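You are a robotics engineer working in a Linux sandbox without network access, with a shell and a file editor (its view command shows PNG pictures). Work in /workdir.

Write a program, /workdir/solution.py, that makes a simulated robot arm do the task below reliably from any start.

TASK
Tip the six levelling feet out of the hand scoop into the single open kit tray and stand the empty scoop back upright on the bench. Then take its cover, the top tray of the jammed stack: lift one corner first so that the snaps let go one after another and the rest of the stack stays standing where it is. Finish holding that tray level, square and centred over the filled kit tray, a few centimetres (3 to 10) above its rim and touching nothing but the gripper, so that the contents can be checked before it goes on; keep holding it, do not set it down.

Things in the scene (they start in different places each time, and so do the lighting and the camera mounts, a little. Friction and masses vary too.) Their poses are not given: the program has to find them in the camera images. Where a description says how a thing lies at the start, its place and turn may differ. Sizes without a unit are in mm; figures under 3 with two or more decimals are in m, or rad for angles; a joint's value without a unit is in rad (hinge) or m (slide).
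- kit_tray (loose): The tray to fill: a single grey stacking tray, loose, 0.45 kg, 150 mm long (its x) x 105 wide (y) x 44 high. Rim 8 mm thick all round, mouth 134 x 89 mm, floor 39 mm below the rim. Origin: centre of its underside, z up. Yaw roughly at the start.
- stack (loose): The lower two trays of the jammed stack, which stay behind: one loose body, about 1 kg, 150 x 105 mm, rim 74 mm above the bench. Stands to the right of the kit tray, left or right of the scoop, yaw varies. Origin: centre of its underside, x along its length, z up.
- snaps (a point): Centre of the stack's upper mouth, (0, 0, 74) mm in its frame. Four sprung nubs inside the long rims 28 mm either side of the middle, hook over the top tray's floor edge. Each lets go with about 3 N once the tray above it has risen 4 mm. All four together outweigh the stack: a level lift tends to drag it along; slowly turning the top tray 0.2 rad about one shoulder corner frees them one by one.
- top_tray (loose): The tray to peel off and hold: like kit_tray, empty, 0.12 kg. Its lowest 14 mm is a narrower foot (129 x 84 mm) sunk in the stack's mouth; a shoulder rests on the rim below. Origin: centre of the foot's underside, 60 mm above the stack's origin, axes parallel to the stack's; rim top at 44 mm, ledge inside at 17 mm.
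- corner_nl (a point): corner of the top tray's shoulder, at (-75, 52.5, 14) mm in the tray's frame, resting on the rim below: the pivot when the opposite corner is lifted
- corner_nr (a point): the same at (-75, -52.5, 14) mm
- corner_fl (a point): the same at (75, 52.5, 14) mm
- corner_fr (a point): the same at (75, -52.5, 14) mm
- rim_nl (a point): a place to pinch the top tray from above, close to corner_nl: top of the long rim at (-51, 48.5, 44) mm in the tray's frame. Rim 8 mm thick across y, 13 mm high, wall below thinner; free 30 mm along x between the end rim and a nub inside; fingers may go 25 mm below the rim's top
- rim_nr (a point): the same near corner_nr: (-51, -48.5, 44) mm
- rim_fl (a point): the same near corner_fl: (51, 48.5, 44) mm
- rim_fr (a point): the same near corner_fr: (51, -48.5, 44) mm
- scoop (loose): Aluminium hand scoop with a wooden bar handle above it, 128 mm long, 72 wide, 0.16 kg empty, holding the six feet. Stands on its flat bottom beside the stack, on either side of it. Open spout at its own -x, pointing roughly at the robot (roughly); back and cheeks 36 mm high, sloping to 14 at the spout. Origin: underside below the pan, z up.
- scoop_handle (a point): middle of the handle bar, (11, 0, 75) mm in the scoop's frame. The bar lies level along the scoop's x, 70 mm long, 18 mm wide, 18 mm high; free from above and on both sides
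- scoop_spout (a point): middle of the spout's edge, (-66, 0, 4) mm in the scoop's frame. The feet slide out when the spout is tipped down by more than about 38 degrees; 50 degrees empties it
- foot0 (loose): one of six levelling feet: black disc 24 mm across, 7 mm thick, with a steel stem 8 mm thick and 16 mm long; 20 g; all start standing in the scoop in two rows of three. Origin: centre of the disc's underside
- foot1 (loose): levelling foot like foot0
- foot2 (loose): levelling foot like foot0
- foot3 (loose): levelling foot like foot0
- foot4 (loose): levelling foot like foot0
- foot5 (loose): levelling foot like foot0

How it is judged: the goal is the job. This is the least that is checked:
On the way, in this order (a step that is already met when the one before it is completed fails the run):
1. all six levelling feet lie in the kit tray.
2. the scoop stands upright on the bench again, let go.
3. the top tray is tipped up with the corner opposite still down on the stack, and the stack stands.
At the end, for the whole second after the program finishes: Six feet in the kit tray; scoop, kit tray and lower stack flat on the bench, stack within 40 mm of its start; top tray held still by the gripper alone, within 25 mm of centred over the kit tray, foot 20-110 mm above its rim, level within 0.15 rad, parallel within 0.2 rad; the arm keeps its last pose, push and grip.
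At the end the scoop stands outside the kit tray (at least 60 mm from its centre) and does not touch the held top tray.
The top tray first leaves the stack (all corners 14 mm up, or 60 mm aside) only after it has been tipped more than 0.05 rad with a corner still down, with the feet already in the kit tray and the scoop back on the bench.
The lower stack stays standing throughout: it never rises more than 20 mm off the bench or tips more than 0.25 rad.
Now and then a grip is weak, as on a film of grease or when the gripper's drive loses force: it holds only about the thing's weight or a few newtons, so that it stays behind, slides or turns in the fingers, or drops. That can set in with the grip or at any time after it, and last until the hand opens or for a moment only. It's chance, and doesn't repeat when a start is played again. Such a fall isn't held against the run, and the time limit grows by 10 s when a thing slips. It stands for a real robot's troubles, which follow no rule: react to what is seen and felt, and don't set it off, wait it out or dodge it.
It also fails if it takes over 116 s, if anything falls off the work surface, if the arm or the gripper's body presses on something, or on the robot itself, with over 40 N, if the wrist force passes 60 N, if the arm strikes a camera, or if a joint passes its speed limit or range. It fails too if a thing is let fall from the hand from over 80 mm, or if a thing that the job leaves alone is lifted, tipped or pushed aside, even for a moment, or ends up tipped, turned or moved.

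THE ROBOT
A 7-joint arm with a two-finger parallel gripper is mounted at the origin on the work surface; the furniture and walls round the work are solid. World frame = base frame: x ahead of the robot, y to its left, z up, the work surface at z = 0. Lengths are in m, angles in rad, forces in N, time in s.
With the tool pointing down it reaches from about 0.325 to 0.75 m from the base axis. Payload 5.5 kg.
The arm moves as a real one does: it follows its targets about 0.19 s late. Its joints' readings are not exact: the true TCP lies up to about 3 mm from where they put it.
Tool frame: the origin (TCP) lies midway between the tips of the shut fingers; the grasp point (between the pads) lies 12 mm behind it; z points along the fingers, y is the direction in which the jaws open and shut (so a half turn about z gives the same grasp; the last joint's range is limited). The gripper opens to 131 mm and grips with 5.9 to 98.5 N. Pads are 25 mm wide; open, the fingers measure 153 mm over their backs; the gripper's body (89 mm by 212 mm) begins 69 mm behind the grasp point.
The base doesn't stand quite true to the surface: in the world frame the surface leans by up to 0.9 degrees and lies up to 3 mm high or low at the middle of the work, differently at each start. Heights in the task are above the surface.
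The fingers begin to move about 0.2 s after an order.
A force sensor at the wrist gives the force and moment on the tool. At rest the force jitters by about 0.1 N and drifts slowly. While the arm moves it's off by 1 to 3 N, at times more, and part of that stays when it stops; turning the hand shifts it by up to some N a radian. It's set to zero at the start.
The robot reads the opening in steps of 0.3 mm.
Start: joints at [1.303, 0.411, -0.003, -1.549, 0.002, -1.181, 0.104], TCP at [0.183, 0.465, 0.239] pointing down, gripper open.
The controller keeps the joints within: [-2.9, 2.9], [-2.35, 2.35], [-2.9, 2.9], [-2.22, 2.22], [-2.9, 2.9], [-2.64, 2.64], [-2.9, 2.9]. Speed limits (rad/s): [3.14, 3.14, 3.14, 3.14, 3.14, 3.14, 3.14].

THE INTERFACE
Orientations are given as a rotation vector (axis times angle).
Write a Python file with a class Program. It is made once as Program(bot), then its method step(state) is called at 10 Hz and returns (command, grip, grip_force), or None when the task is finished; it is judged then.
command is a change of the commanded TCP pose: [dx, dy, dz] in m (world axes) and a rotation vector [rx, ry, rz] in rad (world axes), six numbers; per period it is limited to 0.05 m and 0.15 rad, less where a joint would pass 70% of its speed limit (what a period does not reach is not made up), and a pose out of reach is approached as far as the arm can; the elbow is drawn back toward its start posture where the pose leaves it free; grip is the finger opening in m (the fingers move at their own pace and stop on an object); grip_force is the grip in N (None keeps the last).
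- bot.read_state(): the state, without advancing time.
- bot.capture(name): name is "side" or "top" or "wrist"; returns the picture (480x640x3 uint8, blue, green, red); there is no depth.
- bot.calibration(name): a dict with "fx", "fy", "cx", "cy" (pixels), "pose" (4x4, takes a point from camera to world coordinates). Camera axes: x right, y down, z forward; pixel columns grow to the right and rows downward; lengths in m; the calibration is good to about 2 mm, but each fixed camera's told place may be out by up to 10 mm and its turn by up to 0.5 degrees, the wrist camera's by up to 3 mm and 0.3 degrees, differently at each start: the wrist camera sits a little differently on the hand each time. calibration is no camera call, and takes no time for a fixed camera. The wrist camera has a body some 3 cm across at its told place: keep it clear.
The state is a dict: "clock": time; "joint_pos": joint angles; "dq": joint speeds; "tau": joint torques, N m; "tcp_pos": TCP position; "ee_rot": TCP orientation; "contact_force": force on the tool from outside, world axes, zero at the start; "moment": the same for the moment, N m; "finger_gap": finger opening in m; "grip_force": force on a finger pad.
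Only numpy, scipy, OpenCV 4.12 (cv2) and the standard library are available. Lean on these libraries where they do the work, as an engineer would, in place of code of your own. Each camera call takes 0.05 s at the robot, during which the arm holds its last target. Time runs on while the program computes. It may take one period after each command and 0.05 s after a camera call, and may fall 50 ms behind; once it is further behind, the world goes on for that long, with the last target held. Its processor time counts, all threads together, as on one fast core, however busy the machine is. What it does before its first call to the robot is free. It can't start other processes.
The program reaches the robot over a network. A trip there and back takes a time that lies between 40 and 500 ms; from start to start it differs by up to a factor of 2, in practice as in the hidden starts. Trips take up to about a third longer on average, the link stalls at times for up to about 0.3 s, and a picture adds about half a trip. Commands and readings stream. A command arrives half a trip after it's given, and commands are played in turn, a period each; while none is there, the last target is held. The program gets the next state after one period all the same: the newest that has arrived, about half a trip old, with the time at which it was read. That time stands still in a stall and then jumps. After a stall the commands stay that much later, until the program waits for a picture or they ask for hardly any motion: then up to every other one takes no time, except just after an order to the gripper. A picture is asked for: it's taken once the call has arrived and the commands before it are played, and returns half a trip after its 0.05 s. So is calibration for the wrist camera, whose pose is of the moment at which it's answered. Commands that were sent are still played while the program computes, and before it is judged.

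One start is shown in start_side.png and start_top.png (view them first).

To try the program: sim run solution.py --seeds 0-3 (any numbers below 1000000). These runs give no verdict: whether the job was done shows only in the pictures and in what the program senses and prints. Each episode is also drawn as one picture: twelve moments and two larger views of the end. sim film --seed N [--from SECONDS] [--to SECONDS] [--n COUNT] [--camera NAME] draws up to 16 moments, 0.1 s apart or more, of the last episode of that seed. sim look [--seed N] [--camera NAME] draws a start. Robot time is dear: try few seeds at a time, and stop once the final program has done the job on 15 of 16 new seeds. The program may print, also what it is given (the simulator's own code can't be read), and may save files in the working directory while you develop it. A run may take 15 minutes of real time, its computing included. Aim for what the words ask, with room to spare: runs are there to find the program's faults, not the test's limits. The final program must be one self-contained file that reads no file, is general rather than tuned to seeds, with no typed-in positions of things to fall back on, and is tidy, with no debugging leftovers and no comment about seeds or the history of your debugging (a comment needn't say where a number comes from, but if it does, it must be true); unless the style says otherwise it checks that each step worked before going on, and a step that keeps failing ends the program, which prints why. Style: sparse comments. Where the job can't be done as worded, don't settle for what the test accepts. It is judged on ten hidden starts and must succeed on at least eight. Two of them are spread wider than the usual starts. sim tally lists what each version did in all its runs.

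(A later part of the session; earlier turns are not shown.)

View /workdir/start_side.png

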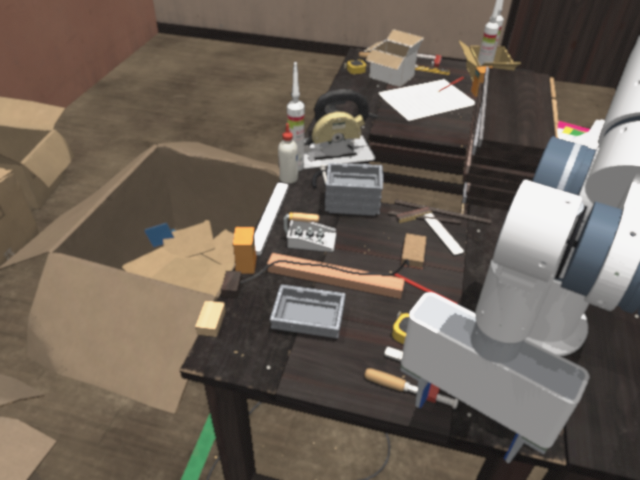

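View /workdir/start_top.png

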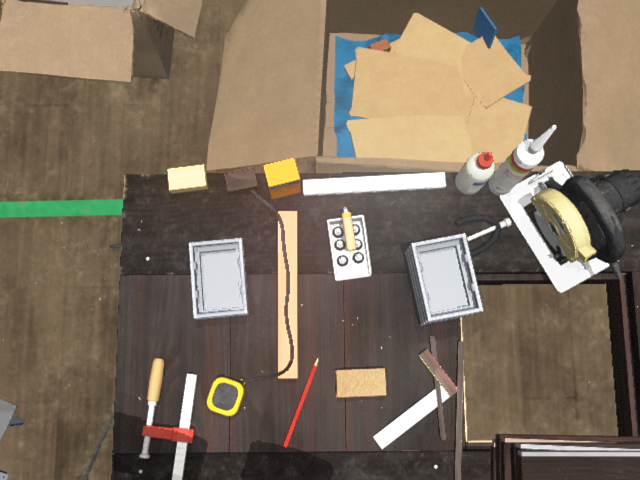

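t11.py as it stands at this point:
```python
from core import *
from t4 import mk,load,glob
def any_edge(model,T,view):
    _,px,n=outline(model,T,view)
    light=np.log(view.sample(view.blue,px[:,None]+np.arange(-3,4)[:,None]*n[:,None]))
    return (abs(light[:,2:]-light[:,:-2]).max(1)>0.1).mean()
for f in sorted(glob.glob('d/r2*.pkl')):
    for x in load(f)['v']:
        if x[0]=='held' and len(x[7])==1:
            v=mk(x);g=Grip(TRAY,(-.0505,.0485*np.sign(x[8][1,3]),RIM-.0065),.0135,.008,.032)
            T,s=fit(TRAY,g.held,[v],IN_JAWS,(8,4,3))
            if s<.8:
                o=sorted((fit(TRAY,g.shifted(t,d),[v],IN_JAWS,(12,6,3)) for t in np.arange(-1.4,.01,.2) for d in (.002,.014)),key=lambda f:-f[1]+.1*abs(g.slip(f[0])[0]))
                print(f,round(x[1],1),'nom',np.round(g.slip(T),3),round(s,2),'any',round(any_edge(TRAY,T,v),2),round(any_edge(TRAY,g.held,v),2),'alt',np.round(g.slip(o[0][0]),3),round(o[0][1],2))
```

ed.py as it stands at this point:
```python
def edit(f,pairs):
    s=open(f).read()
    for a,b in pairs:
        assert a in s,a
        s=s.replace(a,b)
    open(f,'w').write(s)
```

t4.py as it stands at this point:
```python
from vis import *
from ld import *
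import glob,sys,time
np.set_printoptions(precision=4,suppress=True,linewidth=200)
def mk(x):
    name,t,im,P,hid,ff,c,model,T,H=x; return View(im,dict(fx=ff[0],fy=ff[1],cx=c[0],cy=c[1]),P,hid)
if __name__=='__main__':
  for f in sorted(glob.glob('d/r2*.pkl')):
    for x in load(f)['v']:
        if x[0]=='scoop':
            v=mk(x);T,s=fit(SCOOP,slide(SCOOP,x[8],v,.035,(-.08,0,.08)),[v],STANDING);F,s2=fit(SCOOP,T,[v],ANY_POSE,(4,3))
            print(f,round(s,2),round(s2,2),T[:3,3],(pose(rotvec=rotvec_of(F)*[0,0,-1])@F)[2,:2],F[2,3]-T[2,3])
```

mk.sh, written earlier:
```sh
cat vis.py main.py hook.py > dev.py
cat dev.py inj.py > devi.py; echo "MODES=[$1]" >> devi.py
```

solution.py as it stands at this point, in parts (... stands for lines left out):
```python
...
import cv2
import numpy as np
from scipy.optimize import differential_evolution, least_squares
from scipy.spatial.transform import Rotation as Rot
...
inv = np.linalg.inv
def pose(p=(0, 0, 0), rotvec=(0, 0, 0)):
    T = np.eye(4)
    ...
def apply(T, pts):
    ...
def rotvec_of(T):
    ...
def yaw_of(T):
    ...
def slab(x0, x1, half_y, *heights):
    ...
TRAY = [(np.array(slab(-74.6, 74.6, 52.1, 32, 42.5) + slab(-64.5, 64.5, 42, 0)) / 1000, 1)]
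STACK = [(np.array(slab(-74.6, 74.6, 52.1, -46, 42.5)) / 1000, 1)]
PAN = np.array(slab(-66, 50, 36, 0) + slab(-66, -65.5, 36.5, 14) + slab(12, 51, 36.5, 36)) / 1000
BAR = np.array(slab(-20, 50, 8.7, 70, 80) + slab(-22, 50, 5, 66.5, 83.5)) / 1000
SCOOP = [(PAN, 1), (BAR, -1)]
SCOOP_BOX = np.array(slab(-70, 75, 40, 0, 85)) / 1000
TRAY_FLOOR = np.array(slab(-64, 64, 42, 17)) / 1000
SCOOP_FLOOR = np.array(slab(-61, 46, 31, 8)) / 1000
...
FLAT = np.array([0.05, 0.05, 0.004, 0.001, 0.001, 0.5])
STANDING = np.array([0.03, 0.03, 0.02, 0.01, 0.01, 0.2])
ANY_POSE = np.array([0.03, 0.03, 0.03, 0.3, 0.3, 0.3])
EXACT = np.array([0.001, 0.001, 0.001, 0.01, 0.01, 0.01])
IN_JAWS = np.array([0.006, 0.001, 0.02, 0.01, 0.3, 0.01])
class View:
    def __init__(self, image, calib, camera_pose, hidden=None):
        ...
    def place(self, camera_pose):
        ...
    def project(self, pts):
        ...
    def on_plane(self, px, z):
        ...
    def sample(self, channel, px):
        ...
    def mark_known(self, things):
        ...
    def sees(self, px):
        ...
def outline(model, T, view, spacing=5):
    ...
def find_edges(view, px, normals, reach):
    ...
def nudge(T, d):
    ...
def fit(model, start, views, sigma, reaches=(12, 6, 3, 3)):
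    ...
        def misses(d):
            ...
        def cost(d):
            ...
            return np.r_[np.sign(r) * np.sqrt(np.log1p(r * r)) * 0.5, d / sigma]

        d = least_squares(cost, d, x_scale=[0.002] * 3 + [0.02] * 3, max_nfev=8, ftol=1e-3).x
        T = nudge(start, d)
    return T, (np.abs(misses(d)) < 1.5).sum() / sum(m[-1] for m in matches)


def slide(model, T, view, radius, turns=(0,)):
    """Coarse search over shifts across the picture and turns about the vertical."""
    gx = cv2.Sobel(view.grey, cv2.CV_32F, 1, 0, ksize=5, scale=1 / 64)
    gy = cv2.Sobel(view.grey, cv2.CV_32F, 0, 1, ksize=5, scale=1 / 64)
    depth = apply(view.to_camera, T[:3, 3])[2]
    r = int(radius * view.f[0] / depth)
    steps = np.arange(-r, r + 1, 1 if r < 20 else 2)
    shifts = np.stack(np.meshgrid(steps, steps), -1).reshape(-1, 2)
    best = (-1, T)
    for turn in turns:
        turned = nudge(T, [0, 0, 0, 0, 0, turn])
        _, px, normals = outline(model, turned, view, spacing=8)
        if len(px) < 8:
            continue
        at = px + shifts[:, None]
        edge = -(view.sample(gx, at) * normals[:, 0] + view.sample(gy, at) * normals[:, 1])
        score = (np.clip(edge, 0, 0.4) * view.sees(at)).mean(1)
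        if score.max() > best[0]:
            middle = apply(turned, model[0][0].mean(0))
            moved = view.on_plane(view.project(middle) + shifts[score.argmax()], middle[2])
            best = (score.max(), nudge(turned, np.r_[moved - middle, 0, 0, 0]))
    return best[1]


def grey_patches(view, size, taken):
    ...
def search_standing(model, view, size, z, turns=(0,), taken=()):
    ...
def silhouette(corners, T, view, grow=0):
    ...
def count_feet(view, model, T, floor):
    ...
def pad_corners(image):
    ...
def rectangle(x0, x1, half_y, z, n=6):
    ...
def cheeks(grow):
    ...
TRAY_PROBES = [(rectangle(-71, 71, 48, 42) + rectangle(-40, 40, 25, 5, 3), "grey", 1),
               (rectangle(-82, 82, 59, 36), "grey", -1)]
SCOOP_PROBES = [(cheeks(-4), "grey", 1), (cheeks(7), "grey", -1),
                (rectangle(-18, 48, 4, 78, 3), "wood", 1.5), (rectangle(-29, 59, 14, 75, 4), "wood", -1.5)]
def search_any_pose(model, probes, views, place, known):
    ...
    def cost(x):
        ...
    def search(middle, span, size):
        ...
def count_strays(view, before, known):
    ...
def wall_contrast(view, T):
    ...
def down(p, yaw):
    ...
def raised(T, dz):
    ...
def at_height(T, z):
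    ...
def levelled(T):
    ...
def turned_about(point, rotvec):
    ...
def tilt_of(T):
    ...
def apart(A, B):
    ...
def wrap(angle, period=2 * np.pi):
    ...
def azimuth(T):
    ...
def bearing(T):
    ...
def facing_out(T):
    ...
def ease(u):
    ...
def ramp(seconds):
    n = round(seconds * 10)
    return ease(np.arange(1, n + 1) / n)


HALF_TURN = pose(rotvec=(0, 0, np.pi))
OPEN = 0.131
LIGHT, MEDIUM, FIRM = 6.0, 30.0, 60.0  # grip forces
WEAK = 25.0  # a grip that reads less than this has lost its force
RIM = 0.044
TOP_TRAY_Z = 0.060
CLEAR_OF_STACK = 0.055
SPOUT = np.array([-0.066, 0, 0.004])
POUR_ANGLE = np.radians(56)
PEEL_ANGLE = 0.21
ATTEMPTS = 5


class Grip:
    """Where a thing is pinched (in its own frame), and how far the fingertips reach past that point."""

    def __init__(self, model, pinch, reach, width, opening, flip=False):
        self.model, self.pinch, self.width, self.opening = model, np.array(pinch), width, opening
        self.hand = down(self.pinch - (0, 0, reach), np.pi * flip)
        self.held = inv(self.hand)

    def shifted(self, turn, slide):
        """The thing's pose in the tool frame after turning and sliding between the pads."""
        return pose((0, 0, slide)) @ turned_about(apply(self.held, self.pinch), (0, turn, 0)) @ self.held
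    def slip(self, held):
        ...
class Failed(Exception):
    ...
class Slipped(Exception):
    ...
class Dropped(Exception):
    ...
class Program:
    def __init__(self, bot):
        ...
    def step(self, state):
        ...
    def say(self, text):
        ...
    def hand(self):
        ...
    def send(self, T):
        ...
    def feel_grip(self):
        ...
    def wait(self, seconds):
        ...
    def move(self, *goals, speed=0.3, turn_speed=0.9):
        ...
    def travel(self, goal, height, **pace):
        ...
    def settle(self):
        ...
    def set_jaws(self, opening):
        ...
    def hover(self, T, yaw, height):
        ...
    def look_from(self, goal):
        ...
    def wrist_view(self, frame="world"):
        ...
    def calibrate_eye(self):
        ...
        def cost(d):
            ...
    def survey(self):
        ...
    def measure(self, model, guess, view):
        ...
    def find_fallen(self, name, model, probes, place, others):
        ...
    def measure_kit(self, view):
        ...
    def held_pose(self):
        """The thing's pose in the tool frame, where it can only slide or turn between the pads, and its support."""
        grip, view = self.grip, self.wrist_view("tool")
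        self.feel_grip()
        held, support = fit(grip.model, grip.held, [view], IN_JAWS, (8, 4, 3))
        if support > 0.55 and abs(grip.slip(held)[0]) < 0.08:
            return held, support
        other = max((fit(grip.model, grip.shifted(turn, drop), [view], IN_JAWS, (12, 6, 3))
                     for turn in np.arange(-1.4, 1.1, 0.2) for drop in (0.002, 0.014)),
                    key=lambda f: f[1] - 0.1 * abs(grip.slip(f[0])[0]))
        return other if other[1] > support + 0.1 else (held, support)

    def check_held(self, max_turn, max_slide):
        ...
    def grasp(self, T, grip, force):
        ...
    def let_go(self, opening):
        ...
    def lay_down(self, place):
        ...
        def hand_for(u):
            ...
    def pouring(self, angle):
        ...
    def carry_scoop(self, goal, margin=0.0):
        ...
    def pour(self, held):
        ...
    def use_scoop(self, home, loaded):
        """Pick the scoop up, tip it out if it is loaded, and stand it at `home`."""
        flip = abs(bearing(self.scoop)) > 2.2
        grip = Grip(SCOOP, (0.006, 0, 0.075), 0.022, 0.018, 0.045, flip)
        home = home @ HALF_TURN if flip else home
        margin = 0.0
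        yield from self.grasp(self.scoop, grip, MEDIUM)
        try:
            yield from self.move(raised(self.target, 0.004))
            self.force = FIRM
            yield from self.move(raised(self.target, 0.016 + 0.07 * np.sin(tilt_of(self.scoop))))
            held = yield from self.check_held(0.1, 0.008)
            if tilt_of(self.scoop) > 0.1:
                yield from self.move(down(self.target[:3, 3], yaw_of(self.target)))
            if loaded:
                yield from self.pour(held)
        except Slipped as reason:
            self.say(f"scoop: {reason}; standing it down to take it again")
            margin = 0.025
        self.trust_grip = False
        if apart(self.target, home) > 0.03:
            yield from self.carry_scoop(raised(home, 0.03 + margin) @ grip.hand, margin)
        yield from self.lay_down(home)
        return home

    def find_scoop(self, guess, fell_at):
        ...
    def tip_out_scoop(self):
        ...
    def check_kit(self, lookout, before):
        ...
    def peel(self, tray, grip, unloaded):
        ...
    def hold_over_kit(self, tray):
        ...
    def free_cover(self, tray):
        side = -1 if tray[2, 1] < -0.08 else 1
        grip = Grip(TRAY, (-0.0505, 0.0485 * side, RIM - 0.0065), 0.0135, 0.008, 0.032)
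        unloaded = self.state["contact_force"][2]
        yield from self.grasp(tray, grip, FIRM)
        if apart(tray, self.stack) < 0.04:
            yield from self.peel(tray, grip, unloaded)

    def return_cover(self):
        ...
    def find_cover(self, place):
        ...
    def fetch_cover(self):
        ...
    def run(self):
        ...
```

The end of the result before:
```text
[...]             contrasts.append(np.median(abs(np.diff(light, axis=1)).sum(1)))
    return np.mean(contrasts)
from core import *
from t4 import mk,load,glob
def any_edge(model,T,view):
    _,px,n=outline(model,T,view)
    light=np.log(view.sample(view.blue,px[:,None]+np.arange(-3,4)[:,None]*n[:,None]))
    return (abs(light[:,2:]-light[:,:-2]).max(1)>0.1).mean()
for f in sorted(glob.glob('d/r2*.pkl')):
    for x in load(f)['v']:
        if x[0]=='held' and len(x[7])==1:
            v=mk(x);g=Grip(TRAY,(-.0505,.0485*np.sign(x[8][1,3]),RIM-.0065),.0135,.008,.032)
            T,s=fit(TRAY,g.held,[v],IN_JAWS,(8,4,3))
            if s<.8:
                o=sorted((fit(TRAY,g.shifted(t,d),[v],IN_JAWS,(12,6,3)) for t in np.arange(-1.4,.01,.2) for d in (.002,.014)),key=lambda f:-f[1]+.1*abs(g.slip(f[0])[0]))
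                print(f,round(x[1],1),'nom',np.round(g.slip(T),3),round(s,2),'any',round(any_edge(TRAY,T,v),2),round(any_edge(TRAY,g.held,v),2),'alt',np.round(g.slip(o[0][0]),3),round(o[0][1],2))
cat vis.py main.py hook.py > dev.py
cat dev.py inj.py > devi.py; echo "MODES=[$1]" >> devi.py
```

```bash
cd /workdir && cat vis.py main.py > core.py && cat hook.py && timeout 900 python3 t11.py
```

```text

import pickle,time as _t,os
np.set_printoptions(precision=4,suppress=True,linewidth=200)
_P=[None,None]
def _dump(x):
    with open(_P[1],'ab') as f: pickle.dump(x,f)
def DBG(name,*a,view=None,model=None,T=None,quiet=False):
    if not quiet: print(f"{_P[0].state['clock']:6.1f}     .{name}",*[np.round(x,4) if not isinstance(x,str) else x for x in a])
    if view is not None: _dump(('v',(name,_P[0].state['clock'],view.image,view.pose,view.hidden,view.f,view.c,model,T,_P[0].hand())))
_sap=search_any_pose
def search_any_pose(model,probes,views,place,known):
    T=_sap(model,probes,views,place,known); s=0
    _dump(('k',(_P[0].state['clock'],place,known)))
    for i,v in enumerate(views): DBG('any',T[:3,3],rotvec_of(T),s,view=v,model=model,T=T,quiet=i)
    return T
_Base=Program
class Program(_Base):
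    def __init__(s,bot):
        _P[0]=s; _P[1]=f'd/r{int(_t.time()*100)%10**7}_{os.getpid()%100}.pkl'; print('LOG',_P[1]); s.inj=None; super().__init__(bot)
        s.key=int(abs(bot.calibration('top')['pose'][0,3])*1e7)
    def wrist_view(s,*a):
        s.lv=super().wrist_view(*a); return s.lv
    def calibrate_eye(s):
        v=super().calibrate_eye(); DBG('eye',(s.eye-inv(s.hand())@s.wrist['pose'])[:3,3],quiet=QUIET); return v
    def measure(s,model,guess,view):
        T=super().measure(model,guess,view); n='scoop' if model is SCOOP else 'kit tray' if guess[2,3]<.03 else 'top tray'
        if T is None: DBG(n,'NONE',view=view,model=model,T=guess)
        else: DBG(n,T[:3,3],yaw_of(T),view=view,model=model,T=T,quiet=QUIET)
        return T
    def find_cover(s,p):
        T=yield from super().find_cover(p); DBG('cover',T[:3,3],rotvec_of(T),view=s.lv,model=TRAY,T=T); return T
    def find_fallen(s,n,m,*a):
        T,v=yield from super().find_fallen(n,m,*a); DBG('close',fit(m,T,[v],EXACT,(3,))[1],view=v,model=m,T=T); return T,v
    def held_pose(s):
        T,sup=super().held_pose(); sl=s.grip.slip(T)
        DBG('held',sl,sup,s.state['contact_force'][2],view=s.lv,model=s.grip.model,T=T,quiet=QUIET and abs(sl[0])<.05 and sl[1]<.003 and sup>.55); return T,sup
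    def step(s,st):
        _dump(('st',(st,s.target,s.opening,s.force)))
        r=super().step(st)
        return inject(s,r) if r else r
def inject(s,r): return r
QUIET=True
d/r2016286_24.pkl 50.6 nom [-0.004  0.   ] 0.78 any 1.0 1.0 alt [-0.01   0.035] 1.0
d/r2025791_54.pkl 55.2 nom [0.003 0.   ] 0.65 any 0.82 0.83 alt [0.003 0.036] 1.0
d/r2025791_54.pkl 57.8 nom [0.007 0.003] 0.58 any 1.0 0.56 alt [0.011 0.038] 1.0
d/r2026051_62.pkl 50.9 nom [-0.009  0.002] 0.76 any 1.0 1.0 alt [-0.005  0.034] 1.0
d/r2083101_42.pkl 67.9 nom [-0.01   0.001] 0.54 any 0.93 1.0 alt [-0.006  0.035] 0.96
d/r2105160_83.pkl 54.5 nom [0.032 0.006] 0.55 any 0.61 0.56 alt [-0.178  0.01 ] 0.82
d/r2105160_83.pkl 57.7 nom [0.108 0.007] 0.57 any 0.65 0.53 alt [-0.179  0.005] 0.98
d/r2136741_2.pkl 85.5 nom [-0.035  0.001] 0.69 any 1.0 1.0 alt [-0.033  0.034] 0.72
d/r2136811_6.pkl 48.4 nom [-0.014  0.002] 0.77 any 0.94 0.93 alt [-0.014  0.002] 0.77
d/r2136811_6.pkl 50.5 nom [-0.007  0.001] 0.63 any 0.9 0.9 alt [-0.008  0.001] 0.62
d/r2172634_33.pkl 48.1 nom [0.011 0.001] 0.75 any 0.81 0.82 alt [0.01  0.001] 0.75
d/r2172634_33.pkl 50.1 nom [-0.001  0.001] 0.68 any 0.98 1.0 alt [-0.002  0.001] 0.68
d/r2182822_73.pkl 53.5 nom [0.008 0.001] 0.72 any 0.97 0.96 alt [0.008 0.036] 1.0
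d/r2184676_89.pkl 51.9 nom [-0.     0.001] 0.77 any 1.0 1.0 alt [-0.     0.001] 0.77
d/r2184676_89.pkl 54.0 nom [-0.001  0.001] 0.76 any 0.95 0.94 alt [-0.003  0.034] 1.0
d/r2334276_54.pkl 54.7 nom [0.019 0.001] 0.73 any 0.83 0.82 alt [0.011 0.035] 1.0
d/r2334276_54.pkl 57.1 nom [0.001 0.002] 0.73 any 0.99 0.98 alt [0.008 0.034] 1.0
d/r2366340_42.pkl 72.2 nom [-0.009  0.001] 0.68 any 0.83 0.82 alt [-0.008  0.035] 1.0
d/r2366340_42.pkl 74.5 nom [-0.012  0.001] 0.63 any 0.65 0.66 alt [-0.012  0.035] 1.0
d/r2366348_48.pkl 58.6 nom [-0.016  0.001] 0.79 any 1.0 0.85 alt [-0.011  0.036] 0.91
d/r2366362_36.pkl 85.3 nom [-0.007  0.002] 0.68 any 0.99 0.98 alt [-0.027  0.002] 0.67
d/r2400380_38.pkl 67.8 nom [-0.004  0.001] 0.65 any 0.91 0.91 alt [-0.001  0.036] 0.89
d/r2400380_38.pkl 69.8 nom [-0.011  0.001] 0.66 any 0.87 0.8 alt [-0.003  0.036] 1.0
d/r2483300_70.pkl 53.1 nom [-0.     0.001] 0.73 any 1.0 1.0 alt [-0.     0.001] 0.73
d/r2483300_70.pkl 55.3 nom [-0.103  0.006] 0.7 any 0.84 0.96 alt [-0.129  0.008] 0.69
d/r2483300_70.pkl 56.4 nom [-0.096  0.006] 0.7 any 0.85 0.91 alt [-0.126  0.008] 0.69
d/r2483300_70.pkl 58.1 nom [0.006 0.001] 0.71 any 0.92 0.92 alt [0.004 0.001] 0.71
d/r2483300_70.pkl 71.5 nom [0.007 0.002] 0.7 any 1.0 1.0 alt [0.006 0.002] 0.7
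d/r2483300_70.pkl 73.7 nom [-0.134  0.009] 0.71 any 0.83 0.99 alt [-0.128  0.009] 0.72
d/r2483300_70.pkl 75.0 nom [-0.121  0.008] 0.72 any 0.84 0.95 alt [-0.121  0.008] 0.72
d/r2483300_70.pkl 76.8 nom [-0.008  0.002] 0.68 any 0.89 0.86 alt [-0.009  0.002] 0.68
d/r2483300_70.pkl 90.4 nom [0.007 0.001] 0.79 any 1.0 1.0 alt [0.007 0.001] 0.79
d/r2483300_70.pkl 92.7 nom [0.005 0.001] 0.68 any 0.89 0.88 alt [-0.129  0.008] 0.7
```

```bash
cd /workdir && cat > p.py <<'E'
from ed import edit
edit('vis.py',[('''def slide(model, T, view, radius''','''def edge_share(model, T, view):
    """Share of the outline that lies on an edge of either sense."""
    _, px, normals = outline(model, T, view)
    light = np.log(view.sample(view.blue, px[:, None] + np.arange(-3, 4)[:, None] * normals[:, None]))
    return (abs(light[:, 2:] - light[:, :-2]).max(1) > 0.1).mean()


def slide(model, T, view, radius''')])
edit('main.py',[('''    """Where a thing is pinched (in its own frame), and how far the fingertips reach past that point."""

    def __init__(self, model, pinch, reach, width, opening, flip=False):
        self.model, self.pinch, self.width, self.opening = model, np.array(pinch), width, opening
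''','''    """Where a thing is pinched (in its own frame), how far the fingertips reach past that, and how it can swing."""

    def __init__(self, model, pinch, reach, swing, width, opening, flip=False):
        self.model, self.pinch, self.width, self.opening = model, np.array(pinch), width, opening
        self.turns, self.longest_slide = np.arange(swing[0], swing[1] + 0.1, 0.2), reach + 0.009
'''),
('''        other = max((fit(grip.model, grip.shifted(turn, drop), [view], IN_JAWS, (12, 6, 3))
                     for turn in np.arange(-1.4, 1.1, 0.2) for drop in (0.002, 0.014)),
                    key=lambda f: f[1] - 0.1 * abs(grip.slip(f[0])[0]))
''','''        # Something light behind it misleads the fit, though its outline still shows where it should.
        share = edge_share(grip.model, grip.held, view)
        if share > 0.85:
            return grip.held, share
        fits = [fit(grip.model, grip.shifted(turn, drop), [view], IN_JAWS, (12, 6, 3))
                for turn in grip.turns for drop in (0.002, 0.014)]
        other = max((f for f in fits if grip.slip(f[0])[1] < grip.longest_slide),
                    key=lambda f: f[1] - 0.1 * abs(grip.slip(f[0])[0]), default=(held, 0))
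'''),
("0.022, 0.018, 0.045, flip)","0.022, (-1.4, 1.0), 0.018, 0.045, flip)"),
("0.0135, 0.008, 0.032)","0.0135, (-1.4, 0), 0.008, 0.032)")])
E
python3 p.py; cat vis.py main.py > core.py; cp core.py solution.py
cat > t12.py <<'E'
from core import *
from t4 import mk,load,glob
class P(Program):
    def __init__(s): pass
    def wrist_view(s,*a): return s.v
    def feel_grip(s): pass
for f in sorted(glob.glob('d/r*.pkl')):
    try: L=load(f)['v']
    except Exception as e: continue
    for x in L:
        if x[0]!='held': continue
        p=P();p.v=v=mk(x)
        if len(x[7])==1: g=Grip(TRAY,(-.0505,.0485*np.sign(x[8][1,3]),RIM-.0065),.0135,(-1.4,0),.008,.032)
        else: g=Grip(SCOOP,(0.006, 0, 0.075), 0.022, (-1.4, 1.0), 0.018, 0.045,x[8][0,0]<-.3 and x[8][1,1]>0)
        p.grip=g
        T,s=fit(g.model,g.held,[v],IN_JAWS,(8,4,3))
        if s>.55 and abs(g.slip(T)[0])<.08: continue
        H,q=p.held_pose()
        print(f,len(x[7]),round(x[1],1),'logged',np.round(g.slip(x[8]),3),'share',round(edge_share(g.model,g.held,v),2),'now',np.round(g.slip(H),3),round(q,2))
E
timeout 1800 python3 t12.py
```

```text
d/r2083101_42.pkl 1 67.9 logged [-0.009  0.001] share 1.0 now [0. 0.] 1.0
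d/r2105160_83.pkl 1 57.7 logged [-0.179  0.005] share 0.53 now [-0.179  0.005] 0.98
d/r2483300_70.pkl 1 55.3 logged [0.688 0.003] share 0.96 now [0. 0.] 0.96
d/r2483300_70.pkl 1 56.4 logged [0.69  0.003] share 0.91 now [0. 0.] 0.91
d/r2483300_70.pkl 1 73.7 logged [0.691 0.004] share 0.99 now [0. 0.] 0.99
d/r2483300_70.pkl 1 75.0 logged [0.694 0.004] share 0.95 now [0. 0.] 0.95
```

```bash
cd /workdir && cat inj.py; ls d | wc -l; sim run solution.py --seeds 1005 2>&1 | tail -20
```

```text
# own-fault injection for testing the recoveries: briefly open or loosen the fingers mid-carry
def inject(s,r):
    c,o,f=r
    if not hasattr(s,'mode'): s.mode=MODES[s.key%len(MODES)]; s.n=0; print('INJECT',s.mode)
    what,kind,frac=s.mode
    g=s.grip
    if s.inj is None and g and (g.model is SCOOP)==(what!='tray'):
        y0=(s.stack if what=='tray' else s.scoop)[1,3]; y=(s.target@g.held)[1,3]
        hit = tilt_of(s.target@g.held)>frac if what=='pour' else (y-y0)/(s.kit[1,3]-y0)>frac
        if hit: s.inj=g; print('INJECTING',s.state['clock'])
    if s.inj is not None and s.inj is not False:
        s.n+=1
        if kind=='drop':
            if s.n>5: s.inj=False
            return c,g.width+0.001 if s.n<=5 and g else o,f
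        if kind=='blip':
            if s.n>1: s.inj=False; return r
            return c,g.width+0.0004,f
        if s.opening>0: s.inj=False
        else: return c,o,5.9
    return r
_inj=inject
def inject(s,r):
    if MODES[0][0]=='peel':
        if s.inj is None and s.grip and s.grip.model is TRAY and tilt_of(s.target@s.grip.held)>MODES[0][2]: s.inj=s.grip; print('INJECTING')
        if s.inj:
            if s.opening>0: s.inj=False
            else: return r[0],r[1],5.9
        return r
    return _inj(s,r)
56
seed 1005: ran (68.94 s, 1.57 s of it while the program computed)
  peaks (forces smoothed over 0.04 s; joint_speed as a share of its limit): {'wrist_N': 12.95, 'joint_speed': 0.42}
  printed:
      42.0 s  scoop empty and upright; 5 feet told apart in the kit tray, 0 seen beside it
      49.6 s  cover: the grip fell to 8 N
      67.5 s  holding the cover 60 mm over the kit tray, 1 mm off centre, 0.01 rad off level
seed 1005 drawn, picture: /workdir/pics/film_60_1005.png
1 run
```

```bash
cd /workdir && sh mk.sh "('tray','weak',.8)" && sim run devi.py --seeds 41 2>&1 | tail -30; sh mk.sh "('scoop','weak',.5)" && sim run devi.py --seeds 42 2>&1 | tail -30
```

View /workdir/pics/film_60_1005.png

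```text
seed 41: ran (88.93 s, 1.58 s of it while the program computed)
  peaks (forces smoothed over 0.04 s; joint_speed as a share of its limit): {'wrist_N': 18.92, 'joint_speed': 0.45}
  printed:
    LOG d/r2528759_42.pkl
    INJECT ('tray', 'weak', 0.8)
      37.5 s  scoop empty and upright; 5 feet told apart in the kit tray, 0 seen beside it
    INJECTING 53.7917
      54.2 s  cover: the grip fell to 6 N; laying it on the stack to take it again
      59.5     .held [-0.0288  0.003 ] 1.0 -1.3104
      64.6     .cover [ 0.4883 -0.2739  0.0774] [ 0.0905  0.0885 -0.1034]
      68.4 s  cover: the grip fell to 8 N
      72.3     .cover [ 0.489  -0.2743  0.0776] [ 0.0819  0.072  -0.1028]
      87.5 s  holding the cover 61 mm over the kit tray, 1 mm off centre, 0.01 rad off level
seed 41 drawn, picture: /workdir/pics/film_61_41.png
1 run
seed 42: ran (81.32 s, 0.99 s of it while the program computed)
  peaks (forces smoothed over 0.04 s; joint_speed as a share of its limit): {'wrist_N': 6.48, 'joint_speed': 0.33}
  printed:
    LOG d/r2543001_68.pkl
    INJECT ('scoop', 'weak', 0.5)
    INJECTING 13.575
      13.9 s  scoop: the grip fell to 6 N; standing it down to take it again
      27.2     .held [0.0215 0.0084] 0.7217 -2.8305
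      27.2 s  scoop: it turned 0.02 rad and slid 8 mm in the fingers; standing it down to take it again
      28.2     .held [0.0213 0.0084] 0.7391 -3.0398
      61.8 s  scoop empty and upright; 5 feet told apart in the kit tray, 0 seen beside it
      79.9 s  holding the cover 60 mm over the kit tray, 1 mm off centre, 0.01 rad off level
seed 42 drawn, picture: /workdir/pics/film_62_42.png
1 run
```

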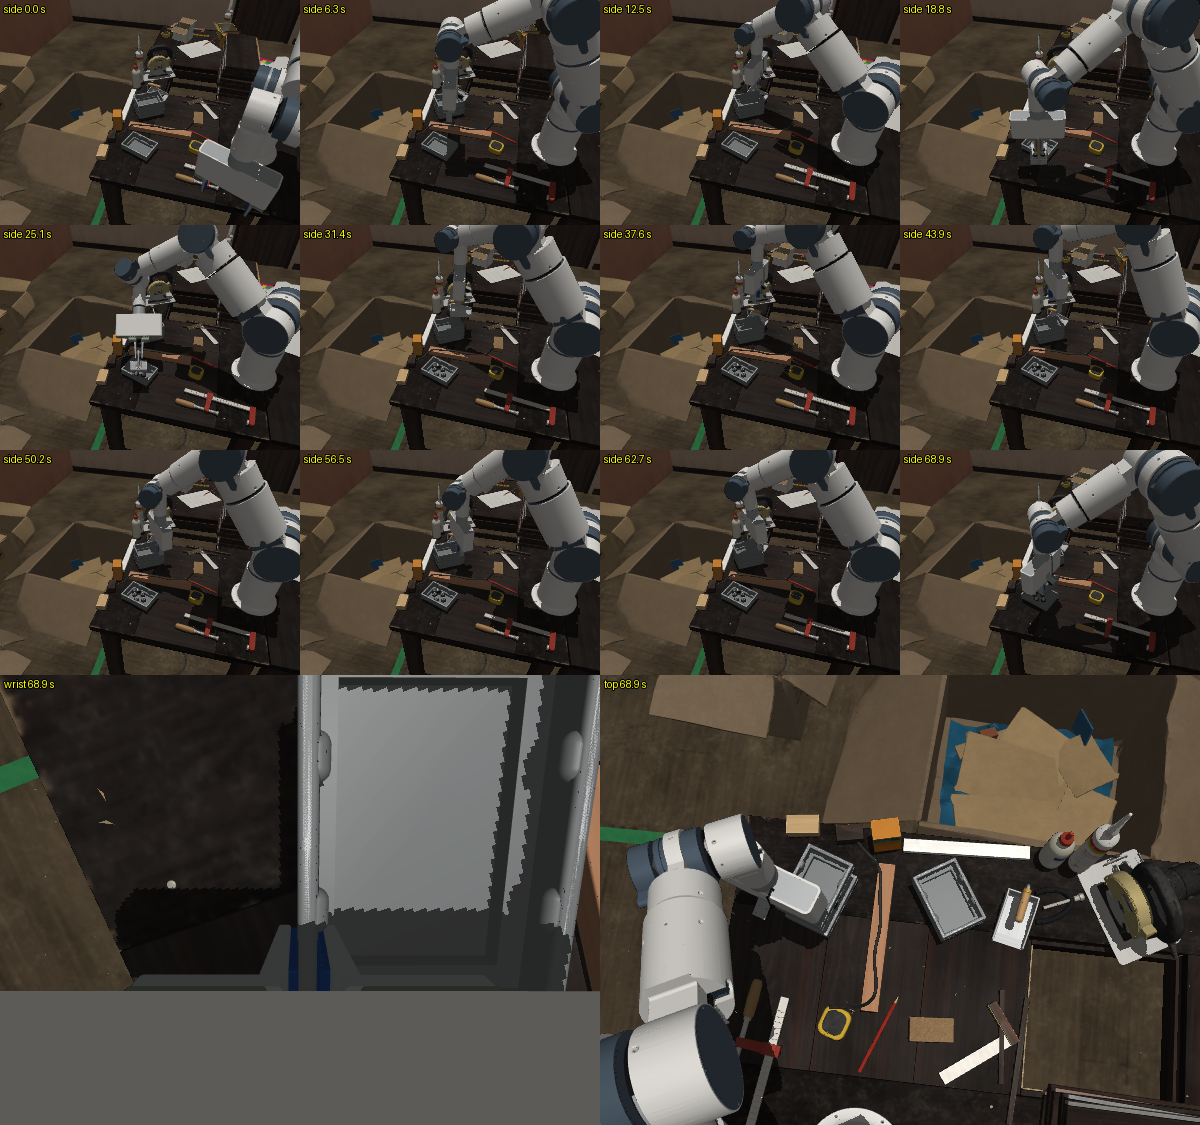

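```bash
cd /workdir && cat vis.py main.py > solution.py && md5sum solution.py && sim run solution.py --seeds 2000-2007 2>&1 | tee fin1.txt
```

```text
3a96e8105913e237efa0f0a2a8879882  solution.py
seed 2000: ran (56.6 s, 1.33 s of it while the program computed)
  peaks (forces smoothed over 0.04 s; joint_speed as a share of its limit): {'wrist_N': 11.27, 'joint_speed': 0.42}
  printed:
      39.3 s  scoop empty and upright; 4 feet told apart in the kit tray, 0 seen beside it
      55.2 s  holding the cover 59 mm over the kit tray, 1 mm off centre, 0.01 rad off level
seed 2001: ran (63.91 s, 1.13 s of it while the program computed)
  peaks (forces smoothed over 0.04 s; joint_speed as a share of its limit): {'wrist_N': 15.08, 'joint_speed': 0.43}
  printed:
      44.7 s  scoop empty and upright; 6 feet told apart in the kit tray, 0 seen beside it
      62.5 s  holding the cover 59 mm over the kit tray, 0 mm off centre, 0.00 rad off level
seed 2002: ran (56.99 s, 0.75 s of it while the program computed)
  peaks (forces smoothed over 0.04 s; joint_speed as a share of its limit): {'wrist_N': 8.23, 'joint_speed': 0.43}
  printed:
      39.0 s  scoop empty and upright; 4 feet told apart in the kit tray, 0 seen beside it
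      55.6 s  holding the cover 59 mm over the kit tray, 1 mm off centre, 0.00 rad off level
seed 2003: ran (58.03 s, 1.34 s of it while the program computed)
  peaks (forces smoothed over 0.04 s; joint_speed as a share of its limit): {'wrist_N': 15.08, 'joint_speed': 0.39}
  printed:
      40.0 s  scoop empty and upright; 6 feet told apart in the kit tray, 0 seen beside it
      56.6 s  holding the cover 60 mm over the kit tray, 1 mm off centre, 0.01 rad off level
seed 2004: ran (59.25 s, 1.05 s of it while the program computed)
  peaks (forces smoothed over 0.04 s; joint_speed as a share of its limit): {'wrist_N': 16.08, 'joint_speed': 0.48}
  printed:
      39.0 s  scoop empty and upright; 6 feet told apart in the kit tray, 0 seen beside it
      57.8 s  holding the cover 61 mm over the kit tray, 0 mm off centre, 0.00 rad off level
seed 2005: ran (53.56 s, 1.06 s of it while the program computed)
  peaks (forces smoothed over 0.04 s; joint_speed as a share of its limit): {'wrist_N': 15.23, 'joint_speed': 0.47}
  printed:
      35.5 s  scoop empty and upright; 6 feet told apart in the kit tray, 0 seen beside it
      52.2 s  holding the cover 61 mm over the kit tray, 1 mm off centre, 0.00 rad off level
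seed 2006: ran (63.71 s, 1.79 s of it while the program computed)
  peaks (forces smoothed over 0.04 s; joint_speed as a share of its limit): {'wrist_N': 12.53, 'joint_speed': 0.46}
  printed:
      43.6 s  scoop empty and upright; 6 feet told apart in the kit tray, 0 seen beside it
      62.3 s  holding the cover 61 mm over the kit tray, 1 mm off centre, 0.01 rad off level
seed 2007: ran (64.39 s, 1.35 s of it while the program computed)
  peaks (forces smoothed over 0.04 s; joint_speed as a share of its limit): {'wrist_N': 12.47, 'joint_speed': 0.38}
  printed:
      44.9 s  scoop empty and upright; 6 feet told apart in the kit tray, 0 seen beside it
      62.9 s  holding the cover 58 mm over the kit tray, 2 mm off centre, 0.02 rad off level
seed 2000 drawn, picture: /workdir/pics/film_70_2000.png
seed 2001 drawn, picture: /workdir/pics/film_70_2001.png
seed 2002 drawn, picture: /workdir/pics/film_70_2002.png
seed 2003 drawn, picture: /workdir/pics/film_70_2003.png
seed 2004 drawn, picture: /workdir/pics/film_70_2004.png
seed 2005 drawn, picture: /workdir/pics/film_70_2005.png
seed 2006 drawn, picture: /workdir/pics/film_70_2006.png
seed 2007 drawn, picture: /workdir/pics/film_70_2007.png
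8 run
```

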